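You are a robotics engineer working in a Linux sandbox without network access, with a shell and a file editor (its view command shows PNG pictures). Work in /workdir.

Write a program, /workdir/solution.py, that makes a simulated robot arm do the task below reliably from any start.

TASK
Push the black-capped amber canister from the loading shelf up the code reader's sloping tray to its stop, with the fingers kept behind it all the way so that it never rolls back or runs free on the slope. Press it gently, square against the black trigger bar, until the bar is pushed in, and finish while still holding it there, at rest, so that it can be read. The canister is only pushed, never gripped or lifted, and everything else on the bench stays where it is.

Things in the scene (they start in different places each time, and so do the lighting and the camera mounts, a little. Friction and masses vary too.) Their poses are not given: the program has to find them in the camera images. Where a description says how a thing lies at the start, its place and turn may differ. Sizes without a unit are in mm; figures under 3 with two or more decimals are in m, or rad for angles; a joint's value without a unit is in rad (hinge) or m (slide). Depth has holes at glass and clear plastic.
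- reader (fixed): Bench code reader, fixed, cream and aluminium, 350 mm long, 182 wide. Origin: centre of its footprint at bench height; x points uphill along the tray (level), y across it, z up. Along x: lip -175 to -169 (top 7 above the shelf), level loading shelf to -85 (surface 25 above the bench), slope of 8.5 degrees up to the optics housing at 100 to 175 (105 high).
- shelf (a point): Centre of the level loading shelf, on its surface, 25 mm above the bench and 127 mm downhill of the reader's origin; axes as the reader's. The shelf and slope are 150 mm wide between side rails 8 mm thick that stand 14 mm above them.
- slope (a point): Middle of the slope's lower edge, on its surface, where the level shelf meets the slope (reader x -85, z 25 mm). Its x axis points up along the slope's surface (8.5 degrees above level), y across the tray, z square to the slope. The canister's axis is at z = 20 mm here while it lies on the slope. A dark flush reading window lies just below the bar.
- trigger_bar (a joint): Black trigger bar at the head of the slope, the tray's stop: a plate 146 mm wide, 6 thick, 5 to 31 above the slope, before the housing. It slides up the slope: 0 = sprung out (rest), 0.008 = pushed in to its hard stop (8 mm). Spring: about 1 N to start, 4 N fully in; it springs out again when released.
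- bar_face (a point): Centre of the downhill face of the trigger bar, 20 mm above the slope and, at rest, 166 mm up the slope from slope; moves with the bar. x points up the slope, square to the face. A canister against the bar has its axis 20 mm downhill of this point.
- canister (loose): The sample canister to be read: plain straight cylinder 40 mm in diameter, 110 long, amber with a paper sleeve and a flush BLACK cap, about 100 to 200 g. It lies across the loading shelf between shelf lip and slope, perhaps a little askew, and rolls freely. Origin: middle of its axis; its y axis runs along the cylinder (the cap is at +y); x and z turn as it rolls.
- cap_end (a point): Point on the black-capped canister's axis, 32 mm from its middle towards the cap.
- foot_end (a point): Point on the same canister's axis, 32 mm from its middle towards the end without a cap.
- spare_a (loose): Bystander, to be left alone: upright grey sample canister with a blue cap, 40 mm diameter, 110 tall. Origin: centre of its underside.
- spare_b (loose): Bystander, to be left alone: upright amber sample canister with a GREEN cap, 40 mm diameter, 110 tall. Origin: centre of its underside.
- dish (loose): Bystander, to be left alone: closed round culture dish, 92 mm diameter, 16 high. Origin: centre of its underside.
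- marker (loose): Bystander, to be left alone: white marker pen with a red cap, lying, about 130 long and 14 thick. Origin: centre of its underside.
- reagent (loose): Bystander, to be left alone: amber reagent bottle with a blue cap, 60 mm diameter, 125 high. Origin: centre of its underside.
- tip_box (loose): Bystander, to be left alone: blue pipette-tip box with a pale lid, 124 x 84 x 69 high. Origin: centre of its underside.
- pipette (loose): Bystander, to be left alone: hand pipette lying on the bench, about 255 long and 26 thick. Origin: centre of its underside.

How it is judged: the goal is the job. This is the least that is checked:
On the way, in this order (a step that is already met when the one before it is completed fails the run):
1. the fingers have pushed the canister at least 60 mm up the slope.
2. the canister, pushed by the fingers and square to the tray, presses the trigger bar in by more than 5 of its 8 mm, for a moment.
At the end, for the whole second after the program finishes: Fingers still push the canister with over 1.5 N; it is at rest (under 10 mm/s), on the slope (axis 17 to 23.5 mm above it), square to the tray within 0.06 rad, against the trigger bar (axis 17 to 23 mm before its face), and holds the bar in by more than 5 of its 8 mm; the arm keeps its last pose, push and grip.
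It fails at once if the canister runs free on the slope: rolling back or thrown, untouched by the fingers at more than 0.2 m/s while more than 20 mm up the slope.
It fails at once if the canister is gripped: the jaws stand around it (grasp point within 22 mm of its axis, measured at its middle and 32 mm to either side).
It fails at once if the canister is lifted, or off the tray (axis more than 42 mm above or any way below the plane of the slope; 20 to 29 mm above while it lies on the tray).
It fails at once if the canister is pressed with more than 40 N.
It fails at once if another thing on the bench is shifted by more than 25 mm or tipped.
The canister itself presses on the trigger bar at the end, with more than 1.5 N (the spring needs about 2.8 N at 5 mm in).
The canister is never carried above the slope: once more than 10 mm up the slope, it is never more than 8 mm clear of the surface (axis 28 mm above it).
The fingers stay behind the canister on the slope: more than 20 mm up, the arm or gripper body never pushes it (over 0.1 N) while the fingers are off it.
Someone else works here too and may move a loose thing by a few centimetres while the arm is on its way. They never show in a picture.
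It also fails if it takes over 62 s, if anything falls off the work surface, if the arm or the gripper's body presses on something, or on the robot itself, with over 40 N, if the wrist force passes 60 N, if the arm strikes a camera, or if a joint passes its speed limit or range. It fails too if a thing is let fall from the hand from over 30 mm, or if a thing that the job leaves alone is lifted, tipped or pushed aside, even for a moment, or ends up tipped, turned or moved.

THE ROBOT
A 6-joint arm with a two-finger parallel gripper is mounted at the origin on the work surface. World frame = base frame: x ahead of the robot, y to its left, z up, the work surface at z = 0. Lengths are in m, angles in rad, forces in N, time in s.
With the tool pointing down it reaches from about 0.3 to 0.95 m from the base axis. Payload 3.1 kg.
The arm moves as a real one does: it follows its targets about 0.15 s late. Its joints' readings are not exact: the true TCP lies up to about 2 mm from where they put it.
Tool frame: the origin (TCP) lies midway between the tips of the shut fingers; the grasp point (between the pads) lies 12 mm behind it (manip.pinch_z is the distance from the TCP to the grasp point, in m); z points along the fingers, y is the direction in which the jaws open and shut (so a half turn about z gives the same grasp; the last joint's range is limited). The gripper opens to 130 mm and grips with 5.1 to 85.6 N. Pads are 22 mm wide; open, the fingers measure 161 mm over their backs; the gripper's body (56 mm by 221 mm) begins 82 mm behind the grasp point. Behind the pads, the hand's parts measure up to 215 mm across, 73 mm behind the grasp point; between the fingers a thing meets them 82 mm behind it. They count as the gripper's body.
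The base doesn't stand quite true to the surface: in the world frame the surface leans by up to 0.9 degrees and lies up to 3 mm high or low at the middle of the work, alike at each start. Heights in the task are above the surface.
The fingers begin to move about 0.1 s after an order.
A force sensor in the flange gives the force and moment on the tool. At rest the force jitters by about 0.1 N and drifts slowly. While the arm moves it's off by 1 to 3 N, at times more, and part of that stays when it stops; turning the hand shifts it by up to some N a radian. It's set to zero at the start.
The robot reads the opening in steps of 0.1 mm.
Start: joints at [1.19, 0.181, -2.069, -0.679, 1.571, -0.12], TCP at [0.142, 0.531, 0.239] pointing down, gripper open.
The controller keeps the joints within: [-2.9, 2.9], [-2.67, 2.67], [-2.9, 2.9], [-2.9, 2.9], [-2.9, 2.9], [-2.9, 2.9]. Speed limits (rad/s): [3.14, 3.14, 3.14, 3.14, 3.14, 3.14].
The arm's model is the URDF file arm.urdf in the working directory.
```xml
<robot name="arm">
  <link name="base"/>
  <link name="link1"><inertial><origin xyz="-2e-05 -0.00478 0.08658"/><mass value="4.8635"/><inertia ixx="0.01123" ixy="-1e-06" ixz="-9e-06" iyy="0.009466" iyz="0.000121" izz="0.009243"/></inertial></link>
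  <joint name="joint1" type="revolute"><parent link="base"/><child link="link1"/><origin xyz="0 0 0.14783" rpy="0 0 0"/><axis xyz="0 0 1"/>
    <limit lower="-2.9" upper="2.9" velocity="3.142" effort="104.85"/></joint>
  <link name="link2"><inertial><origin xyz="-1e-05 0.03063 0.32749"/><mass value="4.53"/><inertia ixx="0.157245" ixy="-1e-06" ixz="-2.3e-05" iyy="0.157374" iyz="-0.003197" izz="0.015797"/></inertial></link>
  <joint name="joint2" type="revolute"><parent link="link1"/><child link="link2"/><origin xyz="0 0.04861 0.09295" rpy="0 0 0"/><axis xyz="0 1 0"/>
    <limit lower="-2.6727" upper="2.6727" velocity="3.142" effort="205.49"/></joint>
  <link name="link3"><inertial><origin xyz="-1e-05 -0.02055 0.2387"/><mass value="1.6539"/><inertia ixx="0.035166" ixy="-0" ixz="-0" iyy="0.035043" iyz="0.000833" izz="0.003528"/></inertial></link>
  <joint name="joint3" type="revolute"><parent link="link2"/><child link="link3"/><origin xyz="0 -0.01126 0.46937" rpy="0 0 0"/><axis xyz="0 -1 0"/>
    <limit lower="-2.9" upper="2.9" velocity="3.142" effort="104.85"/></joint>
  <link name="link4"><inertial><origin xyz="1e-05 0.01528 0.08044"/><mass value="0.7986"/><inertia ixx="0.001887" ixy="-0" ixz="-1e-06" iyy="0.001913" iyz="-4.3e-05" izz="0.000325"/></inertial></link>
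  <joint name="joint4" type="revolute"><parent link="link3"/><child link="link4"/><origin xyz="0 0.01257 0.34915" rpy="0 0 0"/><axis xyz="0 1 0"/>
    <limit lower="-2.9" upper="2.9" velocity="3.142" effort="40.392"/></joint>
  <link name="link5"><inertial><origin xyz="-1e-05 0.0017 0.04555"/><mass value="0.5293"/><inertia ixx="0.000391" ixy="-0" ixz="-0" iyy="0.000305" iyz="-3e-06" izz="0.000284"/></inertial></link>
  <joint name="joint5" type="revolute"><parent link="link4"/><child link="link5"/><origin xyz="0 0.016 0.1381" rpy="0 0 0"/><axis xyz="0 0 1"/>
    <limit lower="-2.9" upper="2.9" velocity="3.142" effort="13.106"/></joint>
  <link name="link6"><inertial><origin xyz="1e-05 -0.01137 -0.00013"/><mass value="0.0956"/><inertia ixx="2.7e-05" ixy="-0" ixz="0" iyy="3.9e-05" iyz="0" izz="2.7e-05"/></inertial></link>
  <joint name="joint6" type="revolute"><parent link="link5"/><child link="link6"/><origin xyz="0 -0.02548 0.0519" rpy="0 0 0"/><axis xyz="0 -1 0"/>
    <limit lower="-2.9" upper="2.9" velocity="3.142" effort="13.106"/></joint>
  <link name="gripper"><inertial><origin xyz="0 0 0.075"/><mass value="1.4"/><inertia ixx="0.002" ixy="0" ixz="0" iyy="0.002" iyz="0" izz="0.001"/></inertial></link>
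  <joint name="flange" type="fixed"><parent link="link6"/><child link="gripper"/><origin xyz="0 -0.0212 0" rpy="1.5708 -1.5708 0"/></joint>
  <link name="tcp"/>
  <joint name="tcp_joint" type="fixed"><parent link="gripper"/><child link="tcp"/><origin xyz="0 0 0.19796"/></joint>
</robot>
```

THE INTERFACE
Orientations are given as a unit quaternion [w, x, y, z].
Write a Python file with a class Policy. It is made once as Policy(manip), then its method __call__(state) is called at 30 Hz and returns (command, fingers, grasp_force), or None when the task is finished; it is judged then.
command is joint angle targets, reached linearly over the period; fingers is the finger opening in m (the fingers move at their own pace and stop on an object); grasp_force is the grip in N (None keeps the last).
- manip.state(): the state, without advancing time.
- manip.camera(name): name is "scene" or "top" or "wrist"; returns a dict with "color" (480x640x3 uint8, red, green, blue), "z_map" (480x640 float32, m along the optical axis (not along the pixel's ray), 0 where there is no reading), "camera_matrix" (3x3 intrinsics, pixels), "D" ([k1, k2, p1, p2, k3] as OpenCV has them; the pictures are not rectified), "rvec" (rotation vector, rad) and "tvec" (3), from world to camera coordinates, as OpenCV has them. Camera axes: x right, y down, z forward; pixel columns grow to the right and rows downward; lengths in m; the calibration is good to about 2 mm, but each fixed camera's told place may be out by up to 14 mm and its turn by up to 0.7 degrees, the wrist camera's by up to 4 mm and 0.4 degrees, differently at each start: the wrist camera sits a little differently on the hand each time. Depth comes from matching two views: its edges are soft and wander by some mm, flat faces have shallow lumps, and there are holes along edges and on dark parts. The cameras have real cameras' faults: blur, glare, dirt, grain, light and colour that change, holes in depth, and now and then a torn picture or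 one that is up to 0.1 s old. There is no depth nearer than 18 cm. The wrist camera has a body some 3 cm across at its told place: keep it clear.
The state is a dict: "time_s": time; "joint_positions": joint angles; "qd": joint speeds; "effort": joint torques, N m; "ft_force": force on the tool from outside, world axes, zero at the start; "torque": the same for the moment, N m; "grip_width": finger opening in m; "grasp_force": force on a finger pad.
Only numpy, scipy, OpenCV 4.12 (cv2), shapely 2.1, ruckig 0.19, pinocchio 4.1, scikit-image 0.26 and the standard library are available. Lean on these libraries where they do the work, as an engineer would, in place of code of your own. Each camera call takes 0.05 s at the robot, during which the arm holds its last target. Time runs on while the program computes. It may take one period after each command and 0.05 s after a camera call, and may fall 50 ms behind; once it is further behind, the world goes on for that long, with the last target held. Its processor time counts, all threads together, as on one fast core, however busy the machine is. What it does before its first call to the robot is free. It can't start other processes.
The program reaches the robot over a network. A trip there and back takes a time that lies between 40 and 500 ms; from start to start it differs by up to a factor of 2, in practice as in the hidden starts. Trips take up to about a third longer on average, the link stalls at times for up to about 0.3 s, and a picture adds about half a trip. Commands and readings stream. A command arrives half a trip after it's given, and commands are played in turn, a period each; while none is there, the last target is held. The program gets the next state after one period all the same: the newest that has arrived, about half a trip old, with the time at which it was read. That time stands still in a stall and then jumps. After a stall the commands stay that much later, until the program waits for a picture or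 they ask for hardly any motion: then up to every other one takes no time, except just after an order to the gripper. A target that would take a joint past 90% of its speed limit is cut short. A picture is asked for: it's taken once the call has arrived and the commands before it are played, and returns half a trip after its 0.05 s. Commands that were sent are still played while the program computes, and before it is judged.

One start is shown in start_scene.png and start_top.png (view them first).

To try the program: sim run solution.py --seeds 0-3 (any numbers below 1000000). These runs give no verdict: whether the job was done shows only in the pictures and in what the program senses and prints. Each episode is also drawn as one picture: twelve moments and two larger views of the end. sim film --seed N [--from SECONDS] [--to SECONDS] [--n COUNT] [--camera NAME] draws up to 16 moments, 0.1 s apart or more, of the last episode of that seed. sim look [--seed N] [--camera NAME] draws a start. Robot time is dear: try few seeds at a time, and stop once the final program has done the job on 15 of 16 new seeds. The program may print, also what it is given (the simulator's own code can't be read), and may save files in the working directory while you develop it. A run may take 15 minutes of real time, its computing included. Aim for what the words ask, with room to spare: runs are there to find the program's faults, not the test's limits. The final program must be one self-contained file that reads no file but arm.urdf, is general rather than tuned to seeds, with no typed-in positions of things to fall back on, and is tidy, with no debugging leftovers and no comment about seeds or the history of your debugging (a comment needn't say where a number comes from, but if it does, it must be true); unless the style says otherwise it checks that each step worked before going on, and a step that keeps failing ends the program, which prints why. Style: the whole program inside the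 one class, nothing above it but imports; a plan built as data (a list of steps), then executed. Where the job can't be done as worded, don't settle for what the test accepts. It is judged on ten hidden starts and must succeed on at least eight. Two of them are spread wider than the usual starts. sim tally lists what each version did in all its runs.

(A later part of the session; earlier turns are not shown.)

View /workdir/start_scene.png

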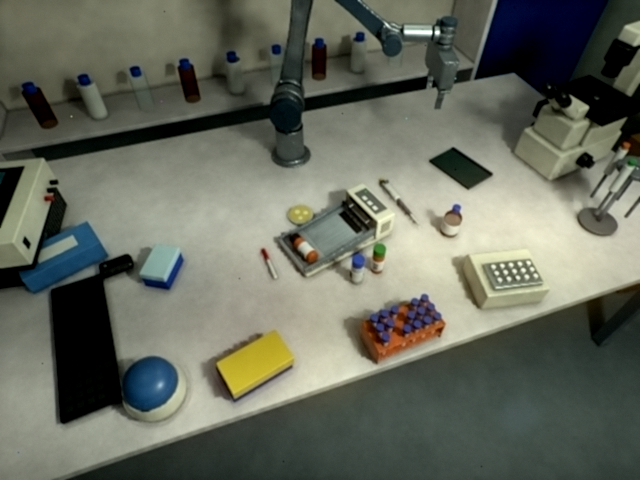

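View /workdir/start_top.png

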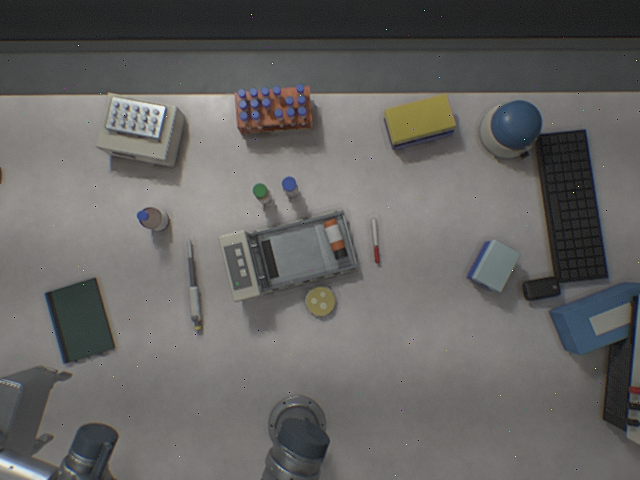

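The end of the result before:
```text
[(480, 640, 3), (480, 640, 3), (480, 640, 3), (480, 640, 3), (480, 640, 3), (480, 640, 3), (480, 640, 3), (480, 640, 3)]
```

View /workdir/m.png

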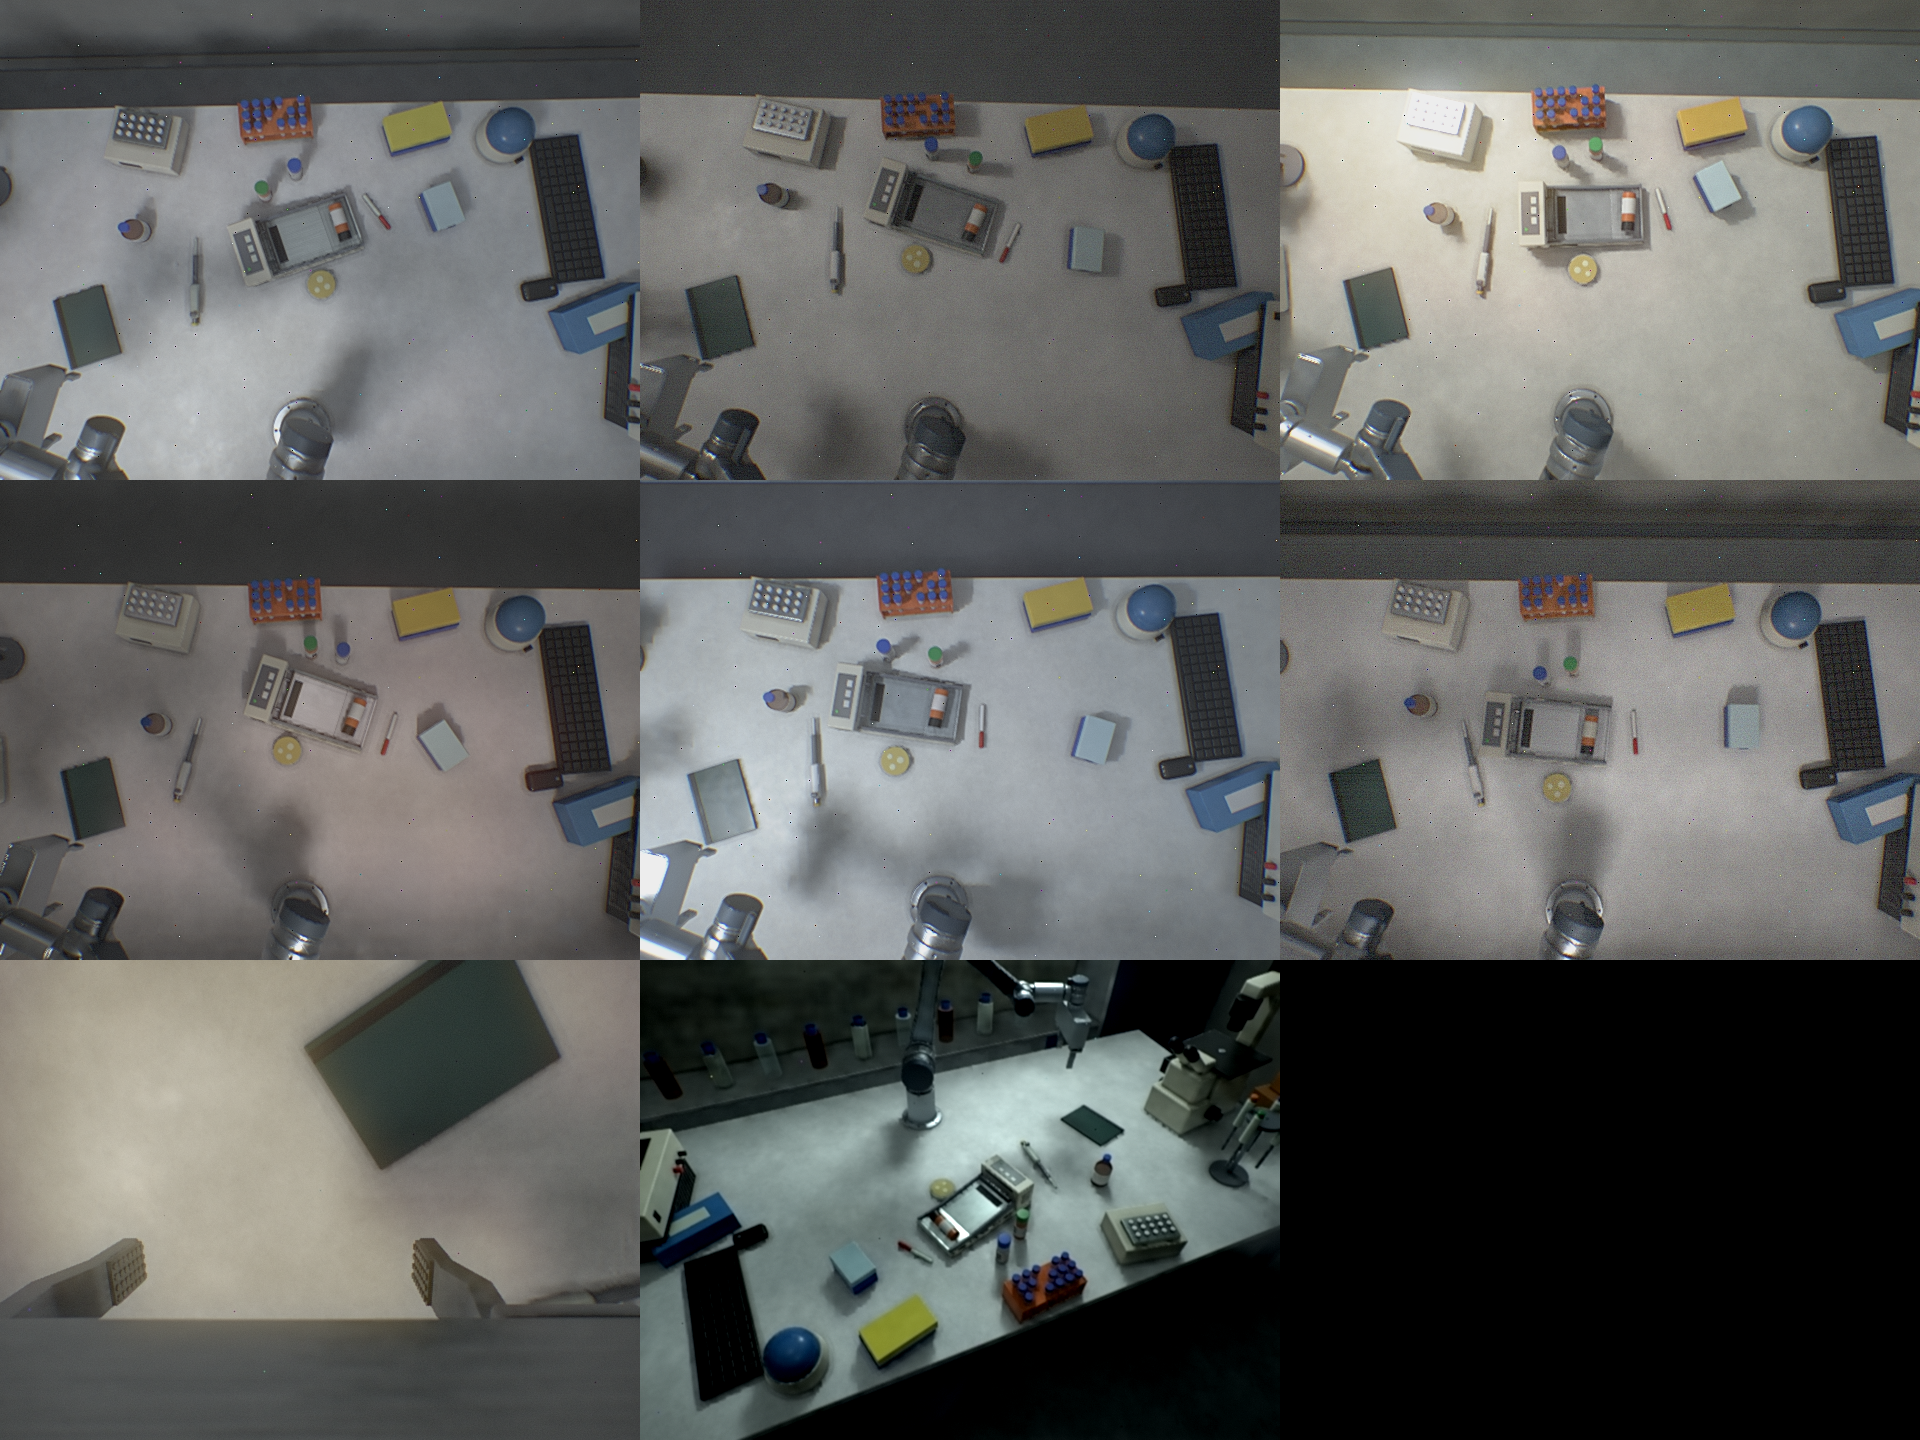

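```bash
cd /workdir; mkdir -p data; cat > probe0.py <<'E'
import numpy as np, pickle, time, os
class Policy:
    def __init__(s,m): s.m=m
    def __call__(s,st):
        d={n:s.m.camera(n) for n in ('top','scene','wrist')}
        d['st']=st
        print([a for a in dir(s.m) if a[0]!='_'], s.m.pinch_z, st, s.m.state()['time_s'])
        pickle.dump(d,open('data/p0.pkl','wb'))
        return None
E
sim run probe0.py --seeds 0
python - <<'E'
import pinocchio as pin,numpy as np,pickle,cv2
np.set_printoptions(precision=4,suppress=True)
m=pin.buildModelFromUrdf('arm.urdf');D=m.createData()
d=pickle.load(open('data/p0.pkl','rb'))
pin.framesForwardKinematics(m,D,np.array(d['st']['joint_positions']));T=D.oMf[m.getFrameId('tcp')].homogeneous;print(T)
for n in ('top','scene','wrist'):
    c=d[n];R=cv2.Rodrigues(np.array(c['rvec']))[0];C=np.eye(4);C[:3,:3]=R.T;C[:3,3]=-R.T@np.ravel(c['tvec'])
    print(n,c.keys(),c['camera_matrix'],c['D'],C,sep='\n')
print(np.linalg.inv(T)@C)
E
```

```text
seed 0: ran (2.21 s)
  peaks (forces smoothed over 0.04 s; joint_speed as a share of its limit): {'wrist_N': 0.02, 'joint_speed': 0.0}
  printed:
    ['Unreachable', 'camera', 'pinch_z', 'state'] 0.0115 {'time_s': 0.0, 'joint_positions': array([ 1.18838566,  0.18079593, -2.06934289, -0.67677197,  1.56855375,
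           -0.12015308]), 'qd': array([ 7.51133202e-04, -3.53408240e-04, -4.18670114e-04, -7.25884802e-05,
           -7.71196061e-04,  6.46557170e-05]), 'effort': array([ 1.95830737e-01, -2.66210733e+01,  1.84444046e+01, -4.47754537e+00,
            8.55731142e-02,  1.16026374e-02]), 'ft_force': array([0., 0., 0.]), 'torque': array([-8.57585861e-05, -1.20665070e-03,  7.29915560e-04]), 'grasp_force': 0.0, 'grip_width': 0.13035} 0.825
1 run
[[ 0.2593  0.9658  0.0011  0.1429]
 [ 0.9658 -0.2593 -0.0032  0.5304]
 [-0.0028  0.0019 -1.      0.238 ]
 [ 0.      0.      0.      1.    ]]
top
dict_keys(['color', 'z_map', 'camera_matrix', 'D', 'rvec', 'tvec'])
[[413.0867   0.     319.5   ]
 [  0.     413.0867 239.5   ]
 [  0.       0.       1.    ]]
[-0.  0.  0.  0.  0.]
[[-0.013  -0.9955  0.0939  0.4297]
 [-0.9999  0.0132  0.0015 -0.0697]
 [-0.0027 -0.0938 -0.9956  1.2091]
 [ 0.      0.      0.      1.    ]]
scene
dict_keys(['color', 'z_map', 'camera_matrix', 'D', 'rvec', 'tvec'])
[[436.0267   0.     319.5   ]
 [  0.     436.0267 239.5   ]
 [  0.       0.       1.    ]]
[-0.05  0.06  0.    0.    0.  ]
[[ 0.3523  0.7229 -0.5944  1.3622]
 [ 0.9358 -0.2625  0.2355 -0.384 ]
 [ 0.0142 -0.6392 -0.7689  1.1709]
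 [ 0.      0.      0.      1.    ]]
wrist
dict_keys(['color', 'z_map', 'camera_matrix', 'D', 'rvec', 'tvec'])
[[387.35   0.   329.25]
 [  0.   386.82 243.15]
 [  0.     0.     1.  ]]
[-0.0568  0.0683 -0.0002  0.0008 -0.0218]
[[ 0.9658 -0.2524 -0.0595  0.182 ]
 [-0.2593 -0.9385 -0.2279  0.5911]
 [ 0.0016  0.2355 -0.9719  0.4162]
 [ 0.      0.      0.      1.    ]]
[[-0.     -0.9725 -0.2328  0.0683]
 [ 1.      0.     -0.0003  0.0224]
 [ 0.0003 -0.2328  0.9725 -0.1783]
 [ 0.      0.      0.      1.    ]]
```

```bash
cd /workdir; cat > ut.py <<'E'
import numpy as np,cv2,pickle
np.set_printoptions(precision=4,suppress=True,linewidth=160)
def cloud(c):
    v,u=np.mgrid[:480,:640];r=cv2.undistortPoints(np.stack([u,v],-1).reshape(-1,1,2).astype(np.float32),np.array(c['camera_matrix']),np.array(c['D'])).reshape(480,640,2)
    P=np.dstack([r,np.ones((480,640))])*c['z_map'][...,None]
    R=cv2.Rodrigues(np.array(c['rvec']))[0]
    return (P-np.ravel(c['tvec']))@R, c['z_map']>0
def hv(c,lo=-.01,hi=.12):
    P,ok=cloud(c);h=cv2.applyColorMap(np.clip((P[...,2]-lo)/(hi-lo)*255,0,255).astype(np.uint8),cv2.COLORMAP_TURBO);h[~ok]=0;return h
E
python - <<'E'
from ut import *
d=pickle.load(open('data/p0.pkl','rb'))
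a=np.vstack([np.hstack([d[n]['color'][...,::-1],hv(d[n])]) for n in('top','scene','wrist')])
cv2.imwrite('m.png',a)
E
```

View /workdir/m.png

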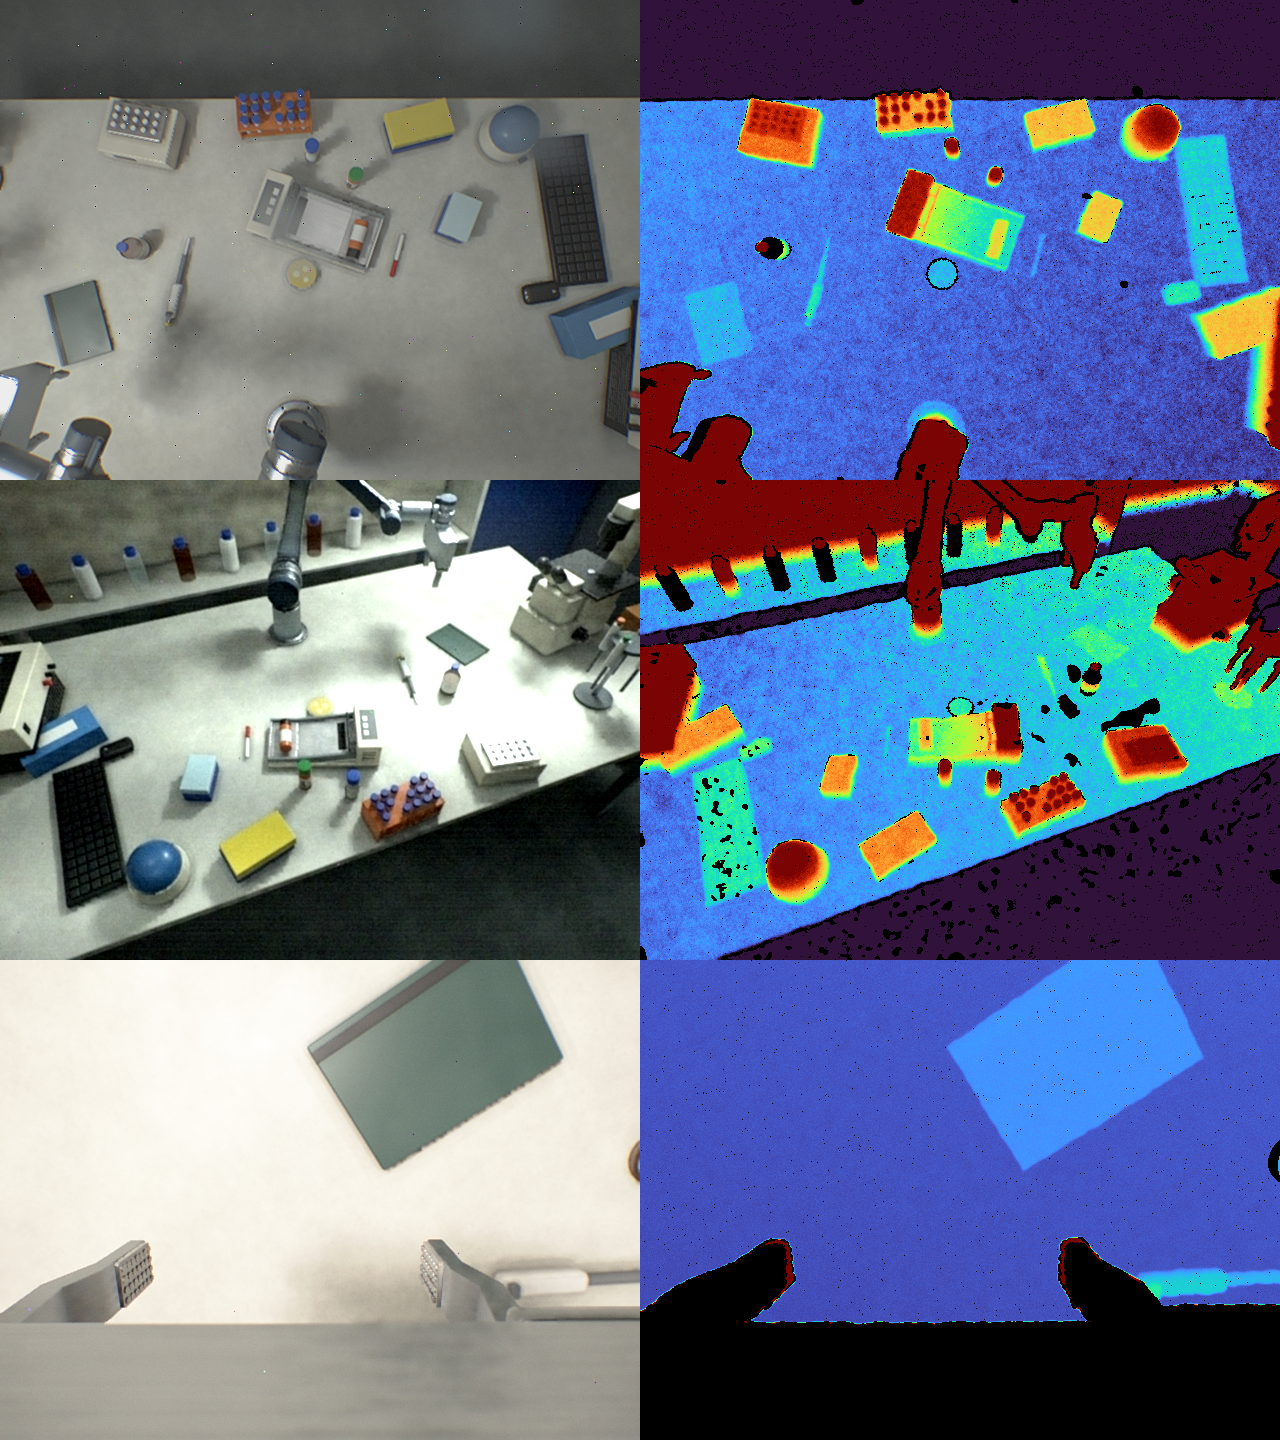

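```bash
cd /workdir; cat > probe1.py <<'E'
import numpy as np, pickle, time, cv2, pinocchio as pin
class Policy:
    def __init__(s,m):
        s.m=m; s.model=pin.buildModelFromUrdf('arm.urdf'); s.data=s.model.createData(); s.f=s.model.getFrameId('tcp')
        s.g=s.run(); s.w=.13; s.log=[]; s.pics={}
    def fk(s,q):
        pin.framesForwardKinematics(s.model,s.data,q); return s.data.oMf[s.f].copy()
    def ik(s,p,yaw,q):
        c,n=np.cos(yaw),np.sin(yaw);T=pin.SE3(np.array([[c,n,0],[n,-c,0],[0,0,-1.]]),np.array(p))
        for i in range(30):
            e=pin.log6(s.fk(q).actInv(T)).vector
            if np.abs(e).max()<1e-6:break
            q=q+np.linalg.solve(pin.computeFrameJacobian(s.model,s.data,q,s.f),e)
        return q
    def move(s,p,yaw,T):
        X=s.fk(s.q);p0=X.translation;y0=np.arctan2(X.rotation[1,0],X.rotation[0,0])
        for t in np.linspace(0,1,int(T*30)):
            a=t**3*(10-15*t+6*t*t); s.q=s.ik(p0+(p-p0)*a,y0+(yaw-y0)*a,s.q); yield
        for i in range(20): yield
    def cloud(s,c):
        v,u=np.mgrid[:480,:640];r=cv2.undistortPoints(np.stack([u,v],-1).reshape(-1,1,2).astype(np.float32),np.array(c['camera_matrix']),np.array(c['D'])).reshape(480,640,2)
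        P=np.dstack([r,np.ones((480,640))])*c['z_map'][...,None]
        return ((P-np.ravel(c['tvec']))@cv2.Rodrigues(np.array(c['rvec']))[0])[c['z_map']>0]
    def H(s,x,y):
        h=.025+np.maximum(x+.085,0)*np.tan(np.radians(8.5))+.014*(abs(y)>.075)
        h=np.where(x>.1,.105,h); return np.where((abs(x)<.175)&(abs(y)<.087),h,0)
    def coarse(s,c):
        P=s.cloud(c);P=P[(np.hypot(P[:,0],P[:,1])<.95)&(P[:,0]>.1)&(P[:,2]>-.04)]
        B=P[::7];A=np.c_[B[:,:2],np.ones(len(B))];k=np.array([0,0,np.median(B[:,2])])
        for tol in(.02,.01,.005,.005):
            m=abs(B[:,2]-A@k)<tol;k=np.linalg.lstsq(A[m],B[m,2],rcond=None)[0]
        h=P[:,2]-P[:,:2]@k[:2]-k[2];g=.006
        ij=((P[:,:2]+[0,.95])/g).astype(int);M=np.zeros((160,320),np.float32);np.maximum.at(M,(ij[:,0],ij[:,1]),np.clip(h,0,.12).astype(np.float32))
        a,b=(np.mgrid[-38:39,-38:39]*g);best=[]
        for yaw in np.radians(np.arange(0,360,4)):
            x=a*np.cos(yaw)+b*np.sin(yaw);y=-a*np.sin(yaw)+b*np.cos(yaw)
            r=cv2.matchTemplate(M,s.H(x,y).astype(np.float32),cv2.TM_SQDIFF,mask=((abs(x)<.195)&(abs(y)<.11)).astype(np.float32))
            v,_,l,_=cv2.minMaxLoc(r);best.append((v,yaw,(l[1]+38.5)*g,(l[0]+38.5)*g-.95))
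        print(k,min(best));return min(best)[1:]
    def run(s):
        s.q=np.array(s.st['joint_positions']);s.pics['top']=s.m.camera('top')
        t=time.process_time();yaw,x,y=s.coarse(s.pics['top']);print(time.process_time()-t)
        s.pics['coarse']=(yaw,x,y);s.w=.06
        u=np.array([np.cos(yaw),np.sin(yaw),0]);o=np.array([x,y,0])
        for n,(a,z,T) in dict(hi=(-.03,.27,2.5),mid=(-.1,.17,1.2),lo=(-.17,.1,1.2)).items():
            yield from s.move(o+a*u+[0,0,z],yaw,T)
            s.pics[n]=s.m.camera('wrist');s.pics[n]['q']=s.m.state()['joint_positions'];s.pics[n]['qc']=s.q
        s.pics['scene']=s.m.camera('scene')
        s.pics['log']=s.log
        pickle.dump(s.pics,open(f'data/p1_{int(time.time()*10)}.pkl','wb'))
    def __call__(s,st):
        s.st=st
        try: next(s.g)
        except StopIteration: return None
        s.log.append((st,s.q));return s.q,s.w,None
E
sim run probe1.py --seeds 1-3; ls data pics
python - <<'E'
from ut import *
import glob
for i,f in enumerate(sorted(glob.glob('data/p1_*'))):
    d=pickle.load(open(f,'rb'))
    a=np.vstack([np.hstack([d[n]['color'][...,::-1],hv(d[n])]) for n in('hi','mid','lo')])
    cv2.imwrite(f'm{i}.png',a)
E
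```

View /workdir/m0.png

View /workdir/m1.png

```text
seed 1: ran (9.88 s, 0.28 s of it while the program computed)
  peaks (forces smoothed over 0.04 s; joint_speed as a share of its limit): {'wrist_N': 2.31, 'joint_speed': 0.5}
  printed:
    [ 0.00460799  0.01435107 -0.00399889] (0.7435915470123291, np.float64(1.8849555921538759), 0.531, 0.019000000000000017)
    0.33188727500000004
seed 2: ran (10.0 s, 0.29 s of it while the program computed)
  peaks (forces smoothed over 0.04 s; joint_speed as a share of its limit): {'wrist_N': 1.63, 'joint_speed': 0.37}
  printed:
    [ 0.01253453  0.0065627  -0.00171454] (0.9215633869171143, np.float64(1.3264502315156905), 0.633, 0.013000000000000012)
    0.34179706200000004
seed 3: ran (10.08 s, 0.28 s of it while the program computed)
  peaks (forces smoothed over 0.04 s; joint_speed as a share of its limit): {'wrist_N': 1.57, 'joint_speed': 0.45}
  printed:
    [ 0.00583535 -0.00359579  0.00477331] (0.8970210552215576, np.float64(1.6057029118347832), 0.585, 0.001000000000000112)
    0.331912746
seed 1 drawn, picture: /workdir/pics/film_4_1.png
seed 2 drawn, picture: /workdir/pics/film_4_2.png
seed 3 drawn, picture: /workdir/pics/film_4_3.png
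3 run
data:
p0.pkl
p1_17992216874.pkl
p1_17992216882.pkl

pics:
film_4_1.png
film_4_2.png
film_4_3.png
look_1.png
look_2.png
look_3.png
look_4.png
look_5.png
look_6.png
look_7.png
look_8.png
```

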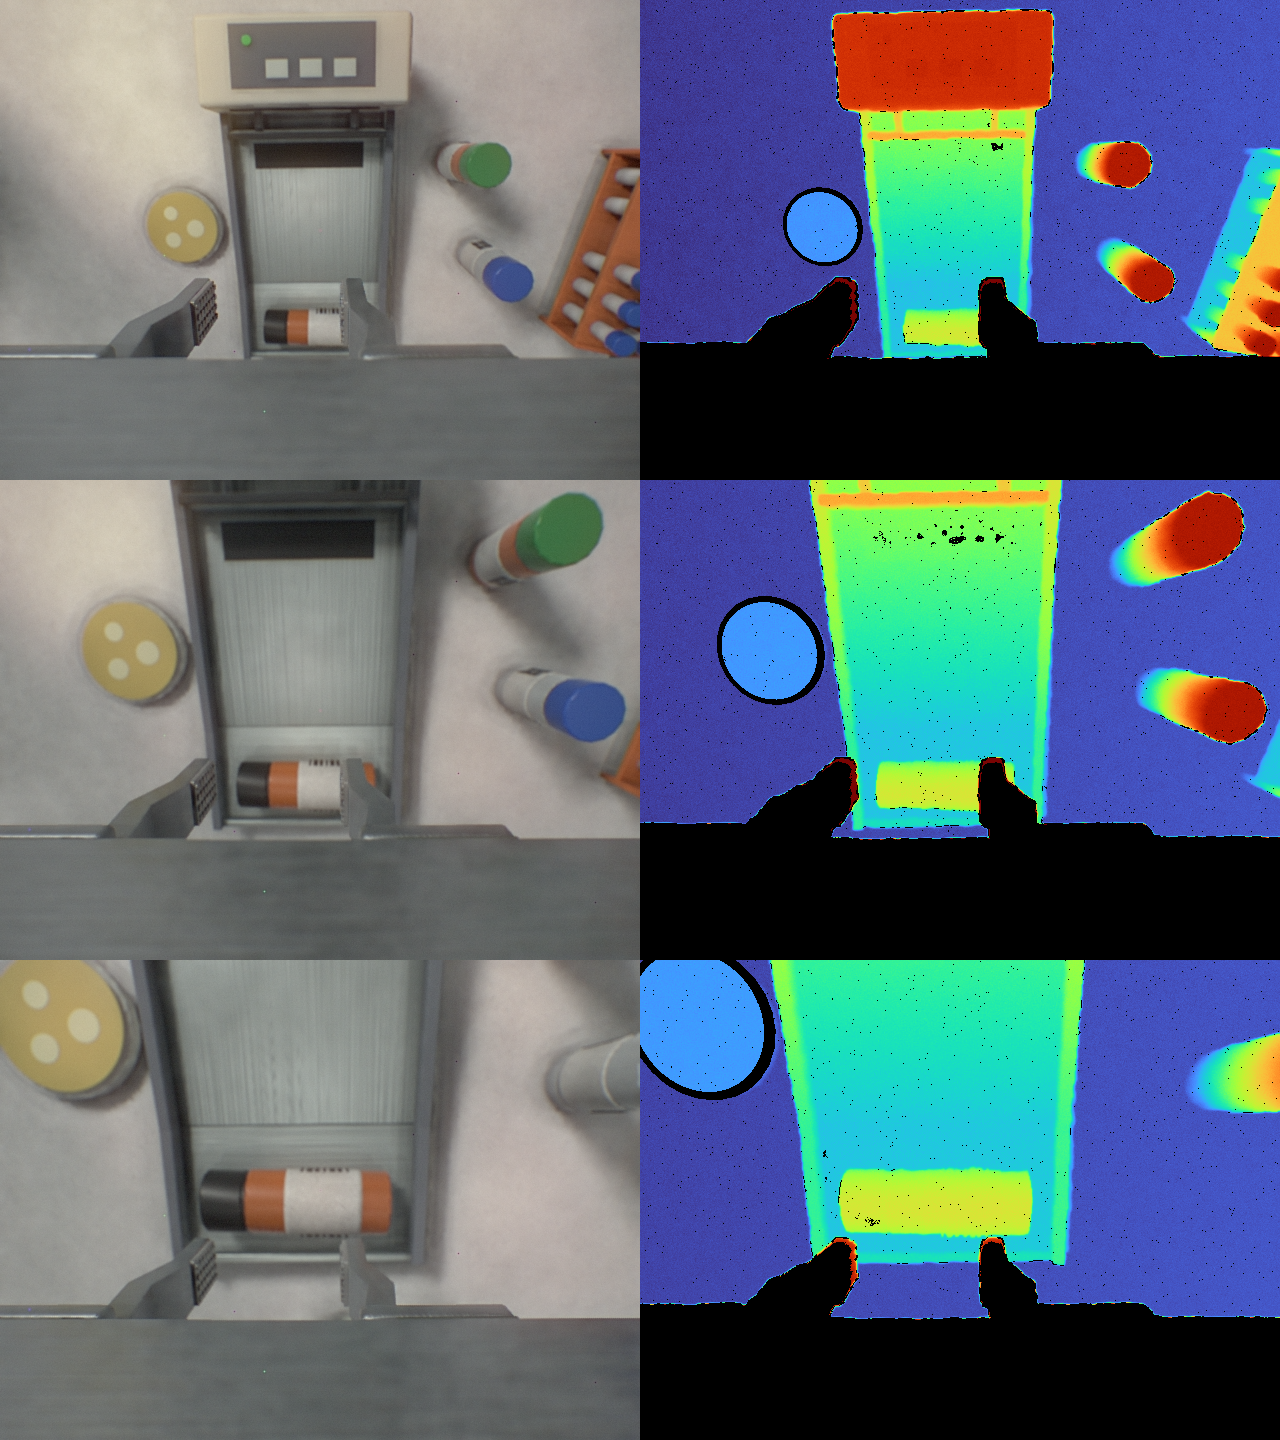

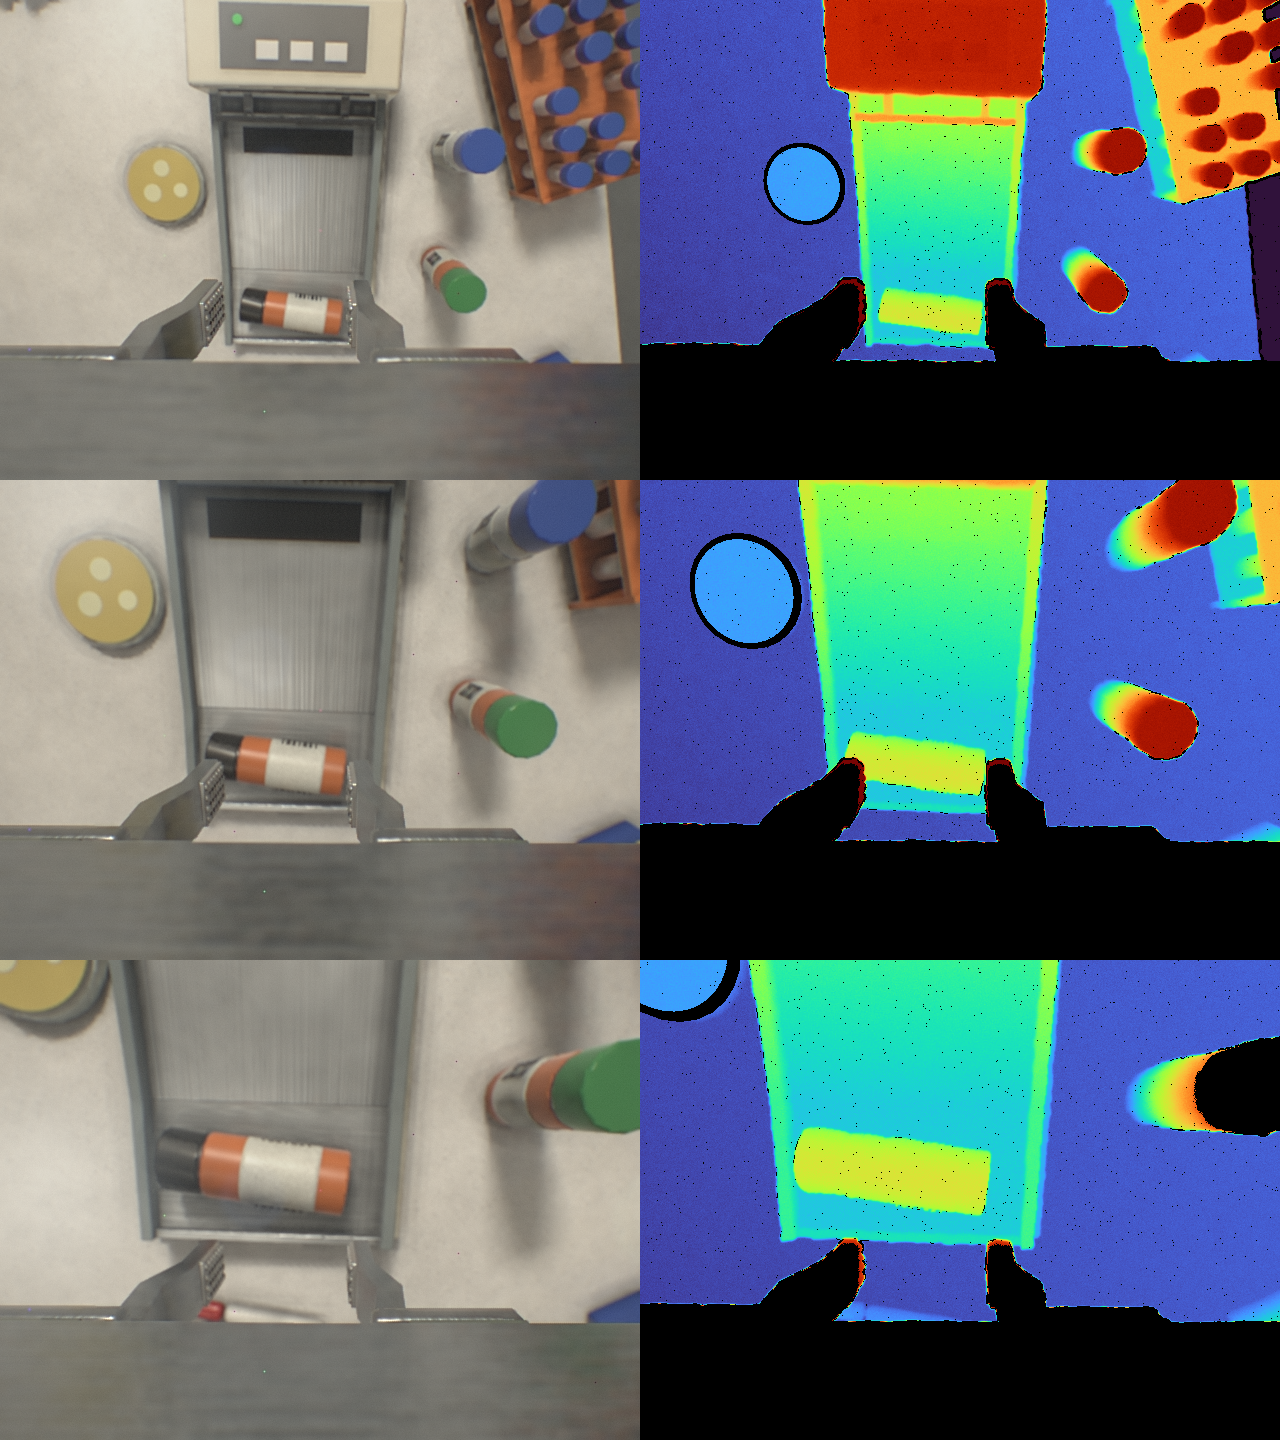

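View /workdir/pics/film_4_2.png

```bash
cd /workdir; python -c "import matplotlib" ; python - <<'E'
from ut import *
import glob
from scipy.optimize import least_squares
for i,f in enumerate(sorted(glob.glob('data/p1_*'))):
    d=pickle.load(open(f,'rb'));yaw,x,y=d['coarse']
    R=np.array([[np.cos(yaw),-np.sin(yaw),0],[np.sin(yaw),np.cos(yaw),0],[0,0,1]])
    im=np.full((1400,1400,3),255,np.uint8)
    for n,col in zip(('hi','mid','lo'),((255,0,0),(0,160,0),(0,0,255))):
        P,ok=cloud(d[n]);L=(P[ok]-[x,y,0])@R
        S=L[(abs(L[:,1]+.0)<.005)]
        for p in S: cv2.circle(im,(int(700+p[0]*3300),int(500-p[2]*3300)),0,col)
        S=L[(abs(L[:,0]+.05)<.004)]
        for p in S: cv2.circle(im,(int(700+p[1]*5000),int(900-p[2]*5000)),0,col)
        S=L[(abs(L[:,0]+.125)<.004)]
        for p in S: cv2.circle(im,(int(700+p[1]*5000),int(1350-p[2]*5000)),0,col)
        print(n,d[n]['q']-d[n]['qc'])
    cv2.imwrite(f'm{i}.png',im)
    for st,q in d['log'][::8]: print(round(st['time_s'],2),st['ft_force'],(st['joint_positions']-q)*1e3,st['grip_width'])
E
```

View /workdir/m0.png

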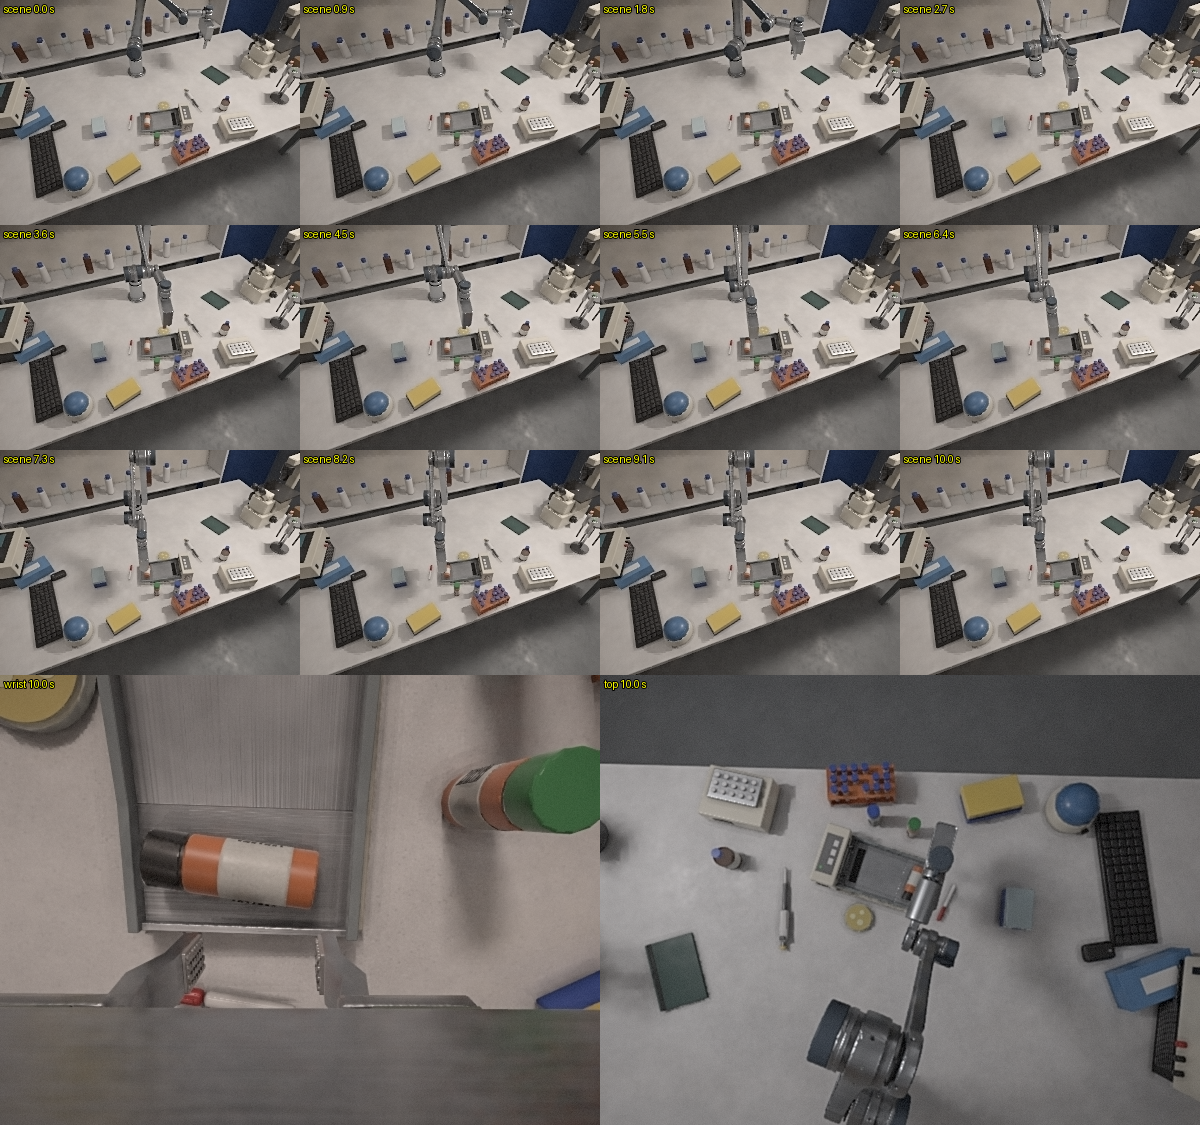

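```text
hi [ 0.0001  0.     -0.     -0.     -0.     -0.0002]
mid [ 0.0012 -0.0001  0.      0.      0.0038  0.    ]
lo [ 0.0006 -0.     -0.     -0.      0.0044  0.    ]
0.0 [0. 0. 0.] [ 1.0008  0.5745  2.5729  4.6058 -2.2311  1.001 ] 0.13035
0.74 [-0.0557 -0.1015  0.0535] [12.0211  9.3366 13.0809  6.0586 -2.2238 18.41  ] 0.12925
1.01 [-1.6969  0.9359  0.2039] [ 71.7138  52.7801  61.2462   7.2297   4.0941 108.224 ] 0.06468
1.28 [-0.271   1.6779  0.2509] [176.8358 105.8268 105.3401  -0.8696   2.8285 255.1549] 0.06006
1.54 [-0.3553  1.5158  0.1697] [306.523  121.2506  97.1138 -26.4087   2.83   425.7322] 0.05995
1.81 [-0.0254  2.4416  1.0539] [409.4481  58.1985  23.7316 -39.7298   2.5769 557.9994] 0.05995
2.08 [2.5454 2.0479 1.0441] [378.6228 -54.0546 -76.1249 -27.9437   2.6278 523.6845] 0.05995
2.34 [1.5144 0.6691 0.5328] [ 253.0006 -111.6782 -133.1383  -25.3989   -2.8552  371.6756] 0.05995
2.61 [1.3575 1.75   1.3026] [ 128.4469  -89.0252 -110.496   -25.0716   -2.9297  200.0308] 0.05995
2.88 [1.0305 1.8898 0.3072] [ 38.2247 -35.4483 -45.3319 -13.2836  -2.8795  62.3734] 0.05995
3.12 [1.4849 1.6142 0.2951] [ 4.9777 -7.4904 -9.1349 -3.5122 -2.0992  8.8522] 0.05995
3.4 [1.1445 2.2059 0.4414] [ 0.4348 -0.8585 -0.9976 -0.5554 -0.5678 -0.0223] 0.05995
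3.96 [ 1.0091  2.5199 -0.0101] [ 0.0399 -0.0894 -0.0086  0.0119 -0.0539 -0.1763] 0.05995
4.22 [ 1.1858  2.3841 -0.2603] [ 12.9123 -20.1417  14.2282  34.3902  -0.0122  12.753 ] 0.05995
4.48 [1.2895 2.6034 1.2569] [ 48.8366 -80.5566  48.4615 126.2487   5.1146  46.3532] 0.05995
4.76 [1.8348 1.6327 0.7389] [  54.8787 -107.7296   41.5285  148.7536    3.2304   54.0334] 0.05995
5.03 [ 1.3437  1.6549 -0.0484] [ 26.8388 -57.7591  16.1993  75.065    3.197   26.9247] 0.05995
5.29 [ 0.9883  1.5159 -0.2954] [ 1.6547 -7.4778  2.5577 10.9375 -2.6184  3.7641] 0.05995
5.56 [1.6669 1.8746 0.4498] [ 0.0629 -0.6666  0.4306  0.5579 -0.7627  0.1595] 0.05995
6.12 [1.2071 2.0755 0.0937] [ 1.0712 -0.1848  0.0155  0.0587  3.396   0.0002] 0.05995
6.39 [0.9542 2.2131 0.2867] [ 11.5918 -20.5936   0.2711  20.8427   1.0532  11.5769] 0.05995
6.65 [1.2301 2.4317 0.6769] [ 41.4423 -76.9168  -4.173   72.074    0.4491  41.1342] 0.05995
6.92 [0.4289 2.8348 0.0418] [ 48.1957 -95.318  -17.5021  80.2582   0.0884  48.1742] 0.05995
7.19 [ 0.9248  2.3785 -0.3066] [ 21.7656 -45.8529 -12.335   35.7791  -0.0615  22.5655] 0.05995
7.45 [1.5821 1.9208 0.0923] [ 0.954  -6.2535 -2.0782  5.0154 -4.0793  3.1947] 0.05995
7.72 [1.5728 1.9487 0.1378] [ 0.34   -0.5758 -0.1027  0.1163 -1.363   0.1067] 0.05995
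hi [ 0.0016 -0.     -0.     -0.     -0.     -0.0002]
mid [ 0.0009 -0.0001  0.0001  0.      0.0048 -0.0001]
lo [ 0.0005 -0.0001  0.     -0.0001  0.0045 -0.    ]
0.0 [0. 0. 0.] [ 1.0143  0.5776  2.5826  4.6205 -2.2612  1.0145] 0.13035
0.77 [-0.1584 -0.4124 -0.4239] [13.6608  9.0901 12.6185  5.9692 -2.1841 14.0259] 0.13002
1.02 [-0.6622  0.6368  0.4636] [83.1907 50.8675 59.0606  6.8451  3.995  83.7157] 0.06666
1.3 [-0.7542 -0.2003 -0.4731] [203.8204  97.3482  96.5477  -1.114    2.0081 203.837 ] 0.06006
1.57 [-1.5254  1.5674 -0.2065] [336.1984  89.6566  69.2992 -22.2673   2.0041 335.927 ] 0.05995
1.83 [ 0.734   0.3858 -0.8137] [397.3808  -3.2041 -30.6859 -32.8351   1.9928 397.7734] 0.05995
2.1 [ 0.6095  0.2533 -0.546 ] [ 334.2962 -109.8636 -145.7466  -38.9813    1.0757  335.2193] 0.05995
2.35 [0.2247 1.0206 0.1091] [ 229.0872 -149.5575 -202.3573  -56.4472   -3.6936  232.819 ] 0.05995
2.63 [ 0.3676 -1.42    0.2553] [ 105.9576 -103.6609 -150.3079  -49.8445   -3.8182  108.6286] 0.05995
2.9 [-0.3657  0.174  -0.5226] [ 31.3264 -41.1119 -61.6505 -23.4892  -3.8175  32.7784] 0.05995
3.17 [ 0.6003 -0.0584  0.0451] [ 2.6814 -6.3446 -9.2043 -3.9832 -1.8258  3.1986] 0.05995
3.41 [0.1594 0.2643 0.2055] [ 0.4734 -0.8865 -1.2026 -0.6188 -0.5704 -0.1417] 0.05995
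4.02 [-0.3471 -0.2273 -0.2023] [ 1.8557 -0.0064 -0.0052  0.0274 -0.075  -0.1791] 0.05995
4.28 [ 0.2969 -0.0712  0.5368] [12.9705 -9.6384 23.3469 32.9454  4.2686 12.2474] 0.05995
4.54 [-0.1758  0.0386  1.1574] [ 47.0524 -43.2113  84.4494 125.3329   2.7539  46.9065] 0.05995
4.81 [ 0.8375  1.2916 -0.1651] [ 59.0354 -66.6686  90.0433 156.3146   1.4863  59.0963] 0.05995
5.07 [-0.2847 -0.2555 -0.7466] [ 31.6837 -41.0934  44.0952  86.2848   1.3683  32.496 ] 0.05995
5.33 [-0.0452 -0.3659 -0.655 ] [ 2.2333 -6.175   6.9034 14.3237 -3.8051  5.1868] 0.05995
5.62 [-0.2249 -0.1489  0.5323] [ 0.0526 -0.5242  0.6148  0.6747 -1.048   0.2083] 0.05995
6.18 [-0.0777  0.1092  0.1577] [ 0.7443 -0.1614  0.1088  0.0759  4.8151  0.0106] 0.05995
6.44 [0.1075 0.0316 0.2675] [ 12.6884 -12.341   11.1722  23.4909   4.8253  12.694 ] 0.05995
6.71 [ 0.9908  0.4373 -0.0659] [ 48.5473 -50.4841  37.6227  87.5433   2.0631  48.1621] 0.05995
6.97 [-0.2675 -0.2581  0.2146] [ 60.9572 -69.941   38.4125 108.3396   0.5735  60.8408] 0.05995
7.25 [-0.4505 -0.3213  0.1079] [ 30.3217 -37.636   15.7007  54.4486   0.2421  31.1259] 0.05995
7.51 [ 0.2406 -0.4246 -0.6591] [ 2.5071 -5.9072  2.2367  8.8272 -4.5005  5.046 ] 0.05995
7.78 [-0.4157 -0.2269  0.0619] [ 0.2666 -0.4954  0.2041  0.2684 -1.316   0.1947] 0.05995
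Traceback (most recent call last):
  File "<string>", line 1, in <module>
    import matplotlib
ModuleNotFoundError: No module named 'matplotlib'
```

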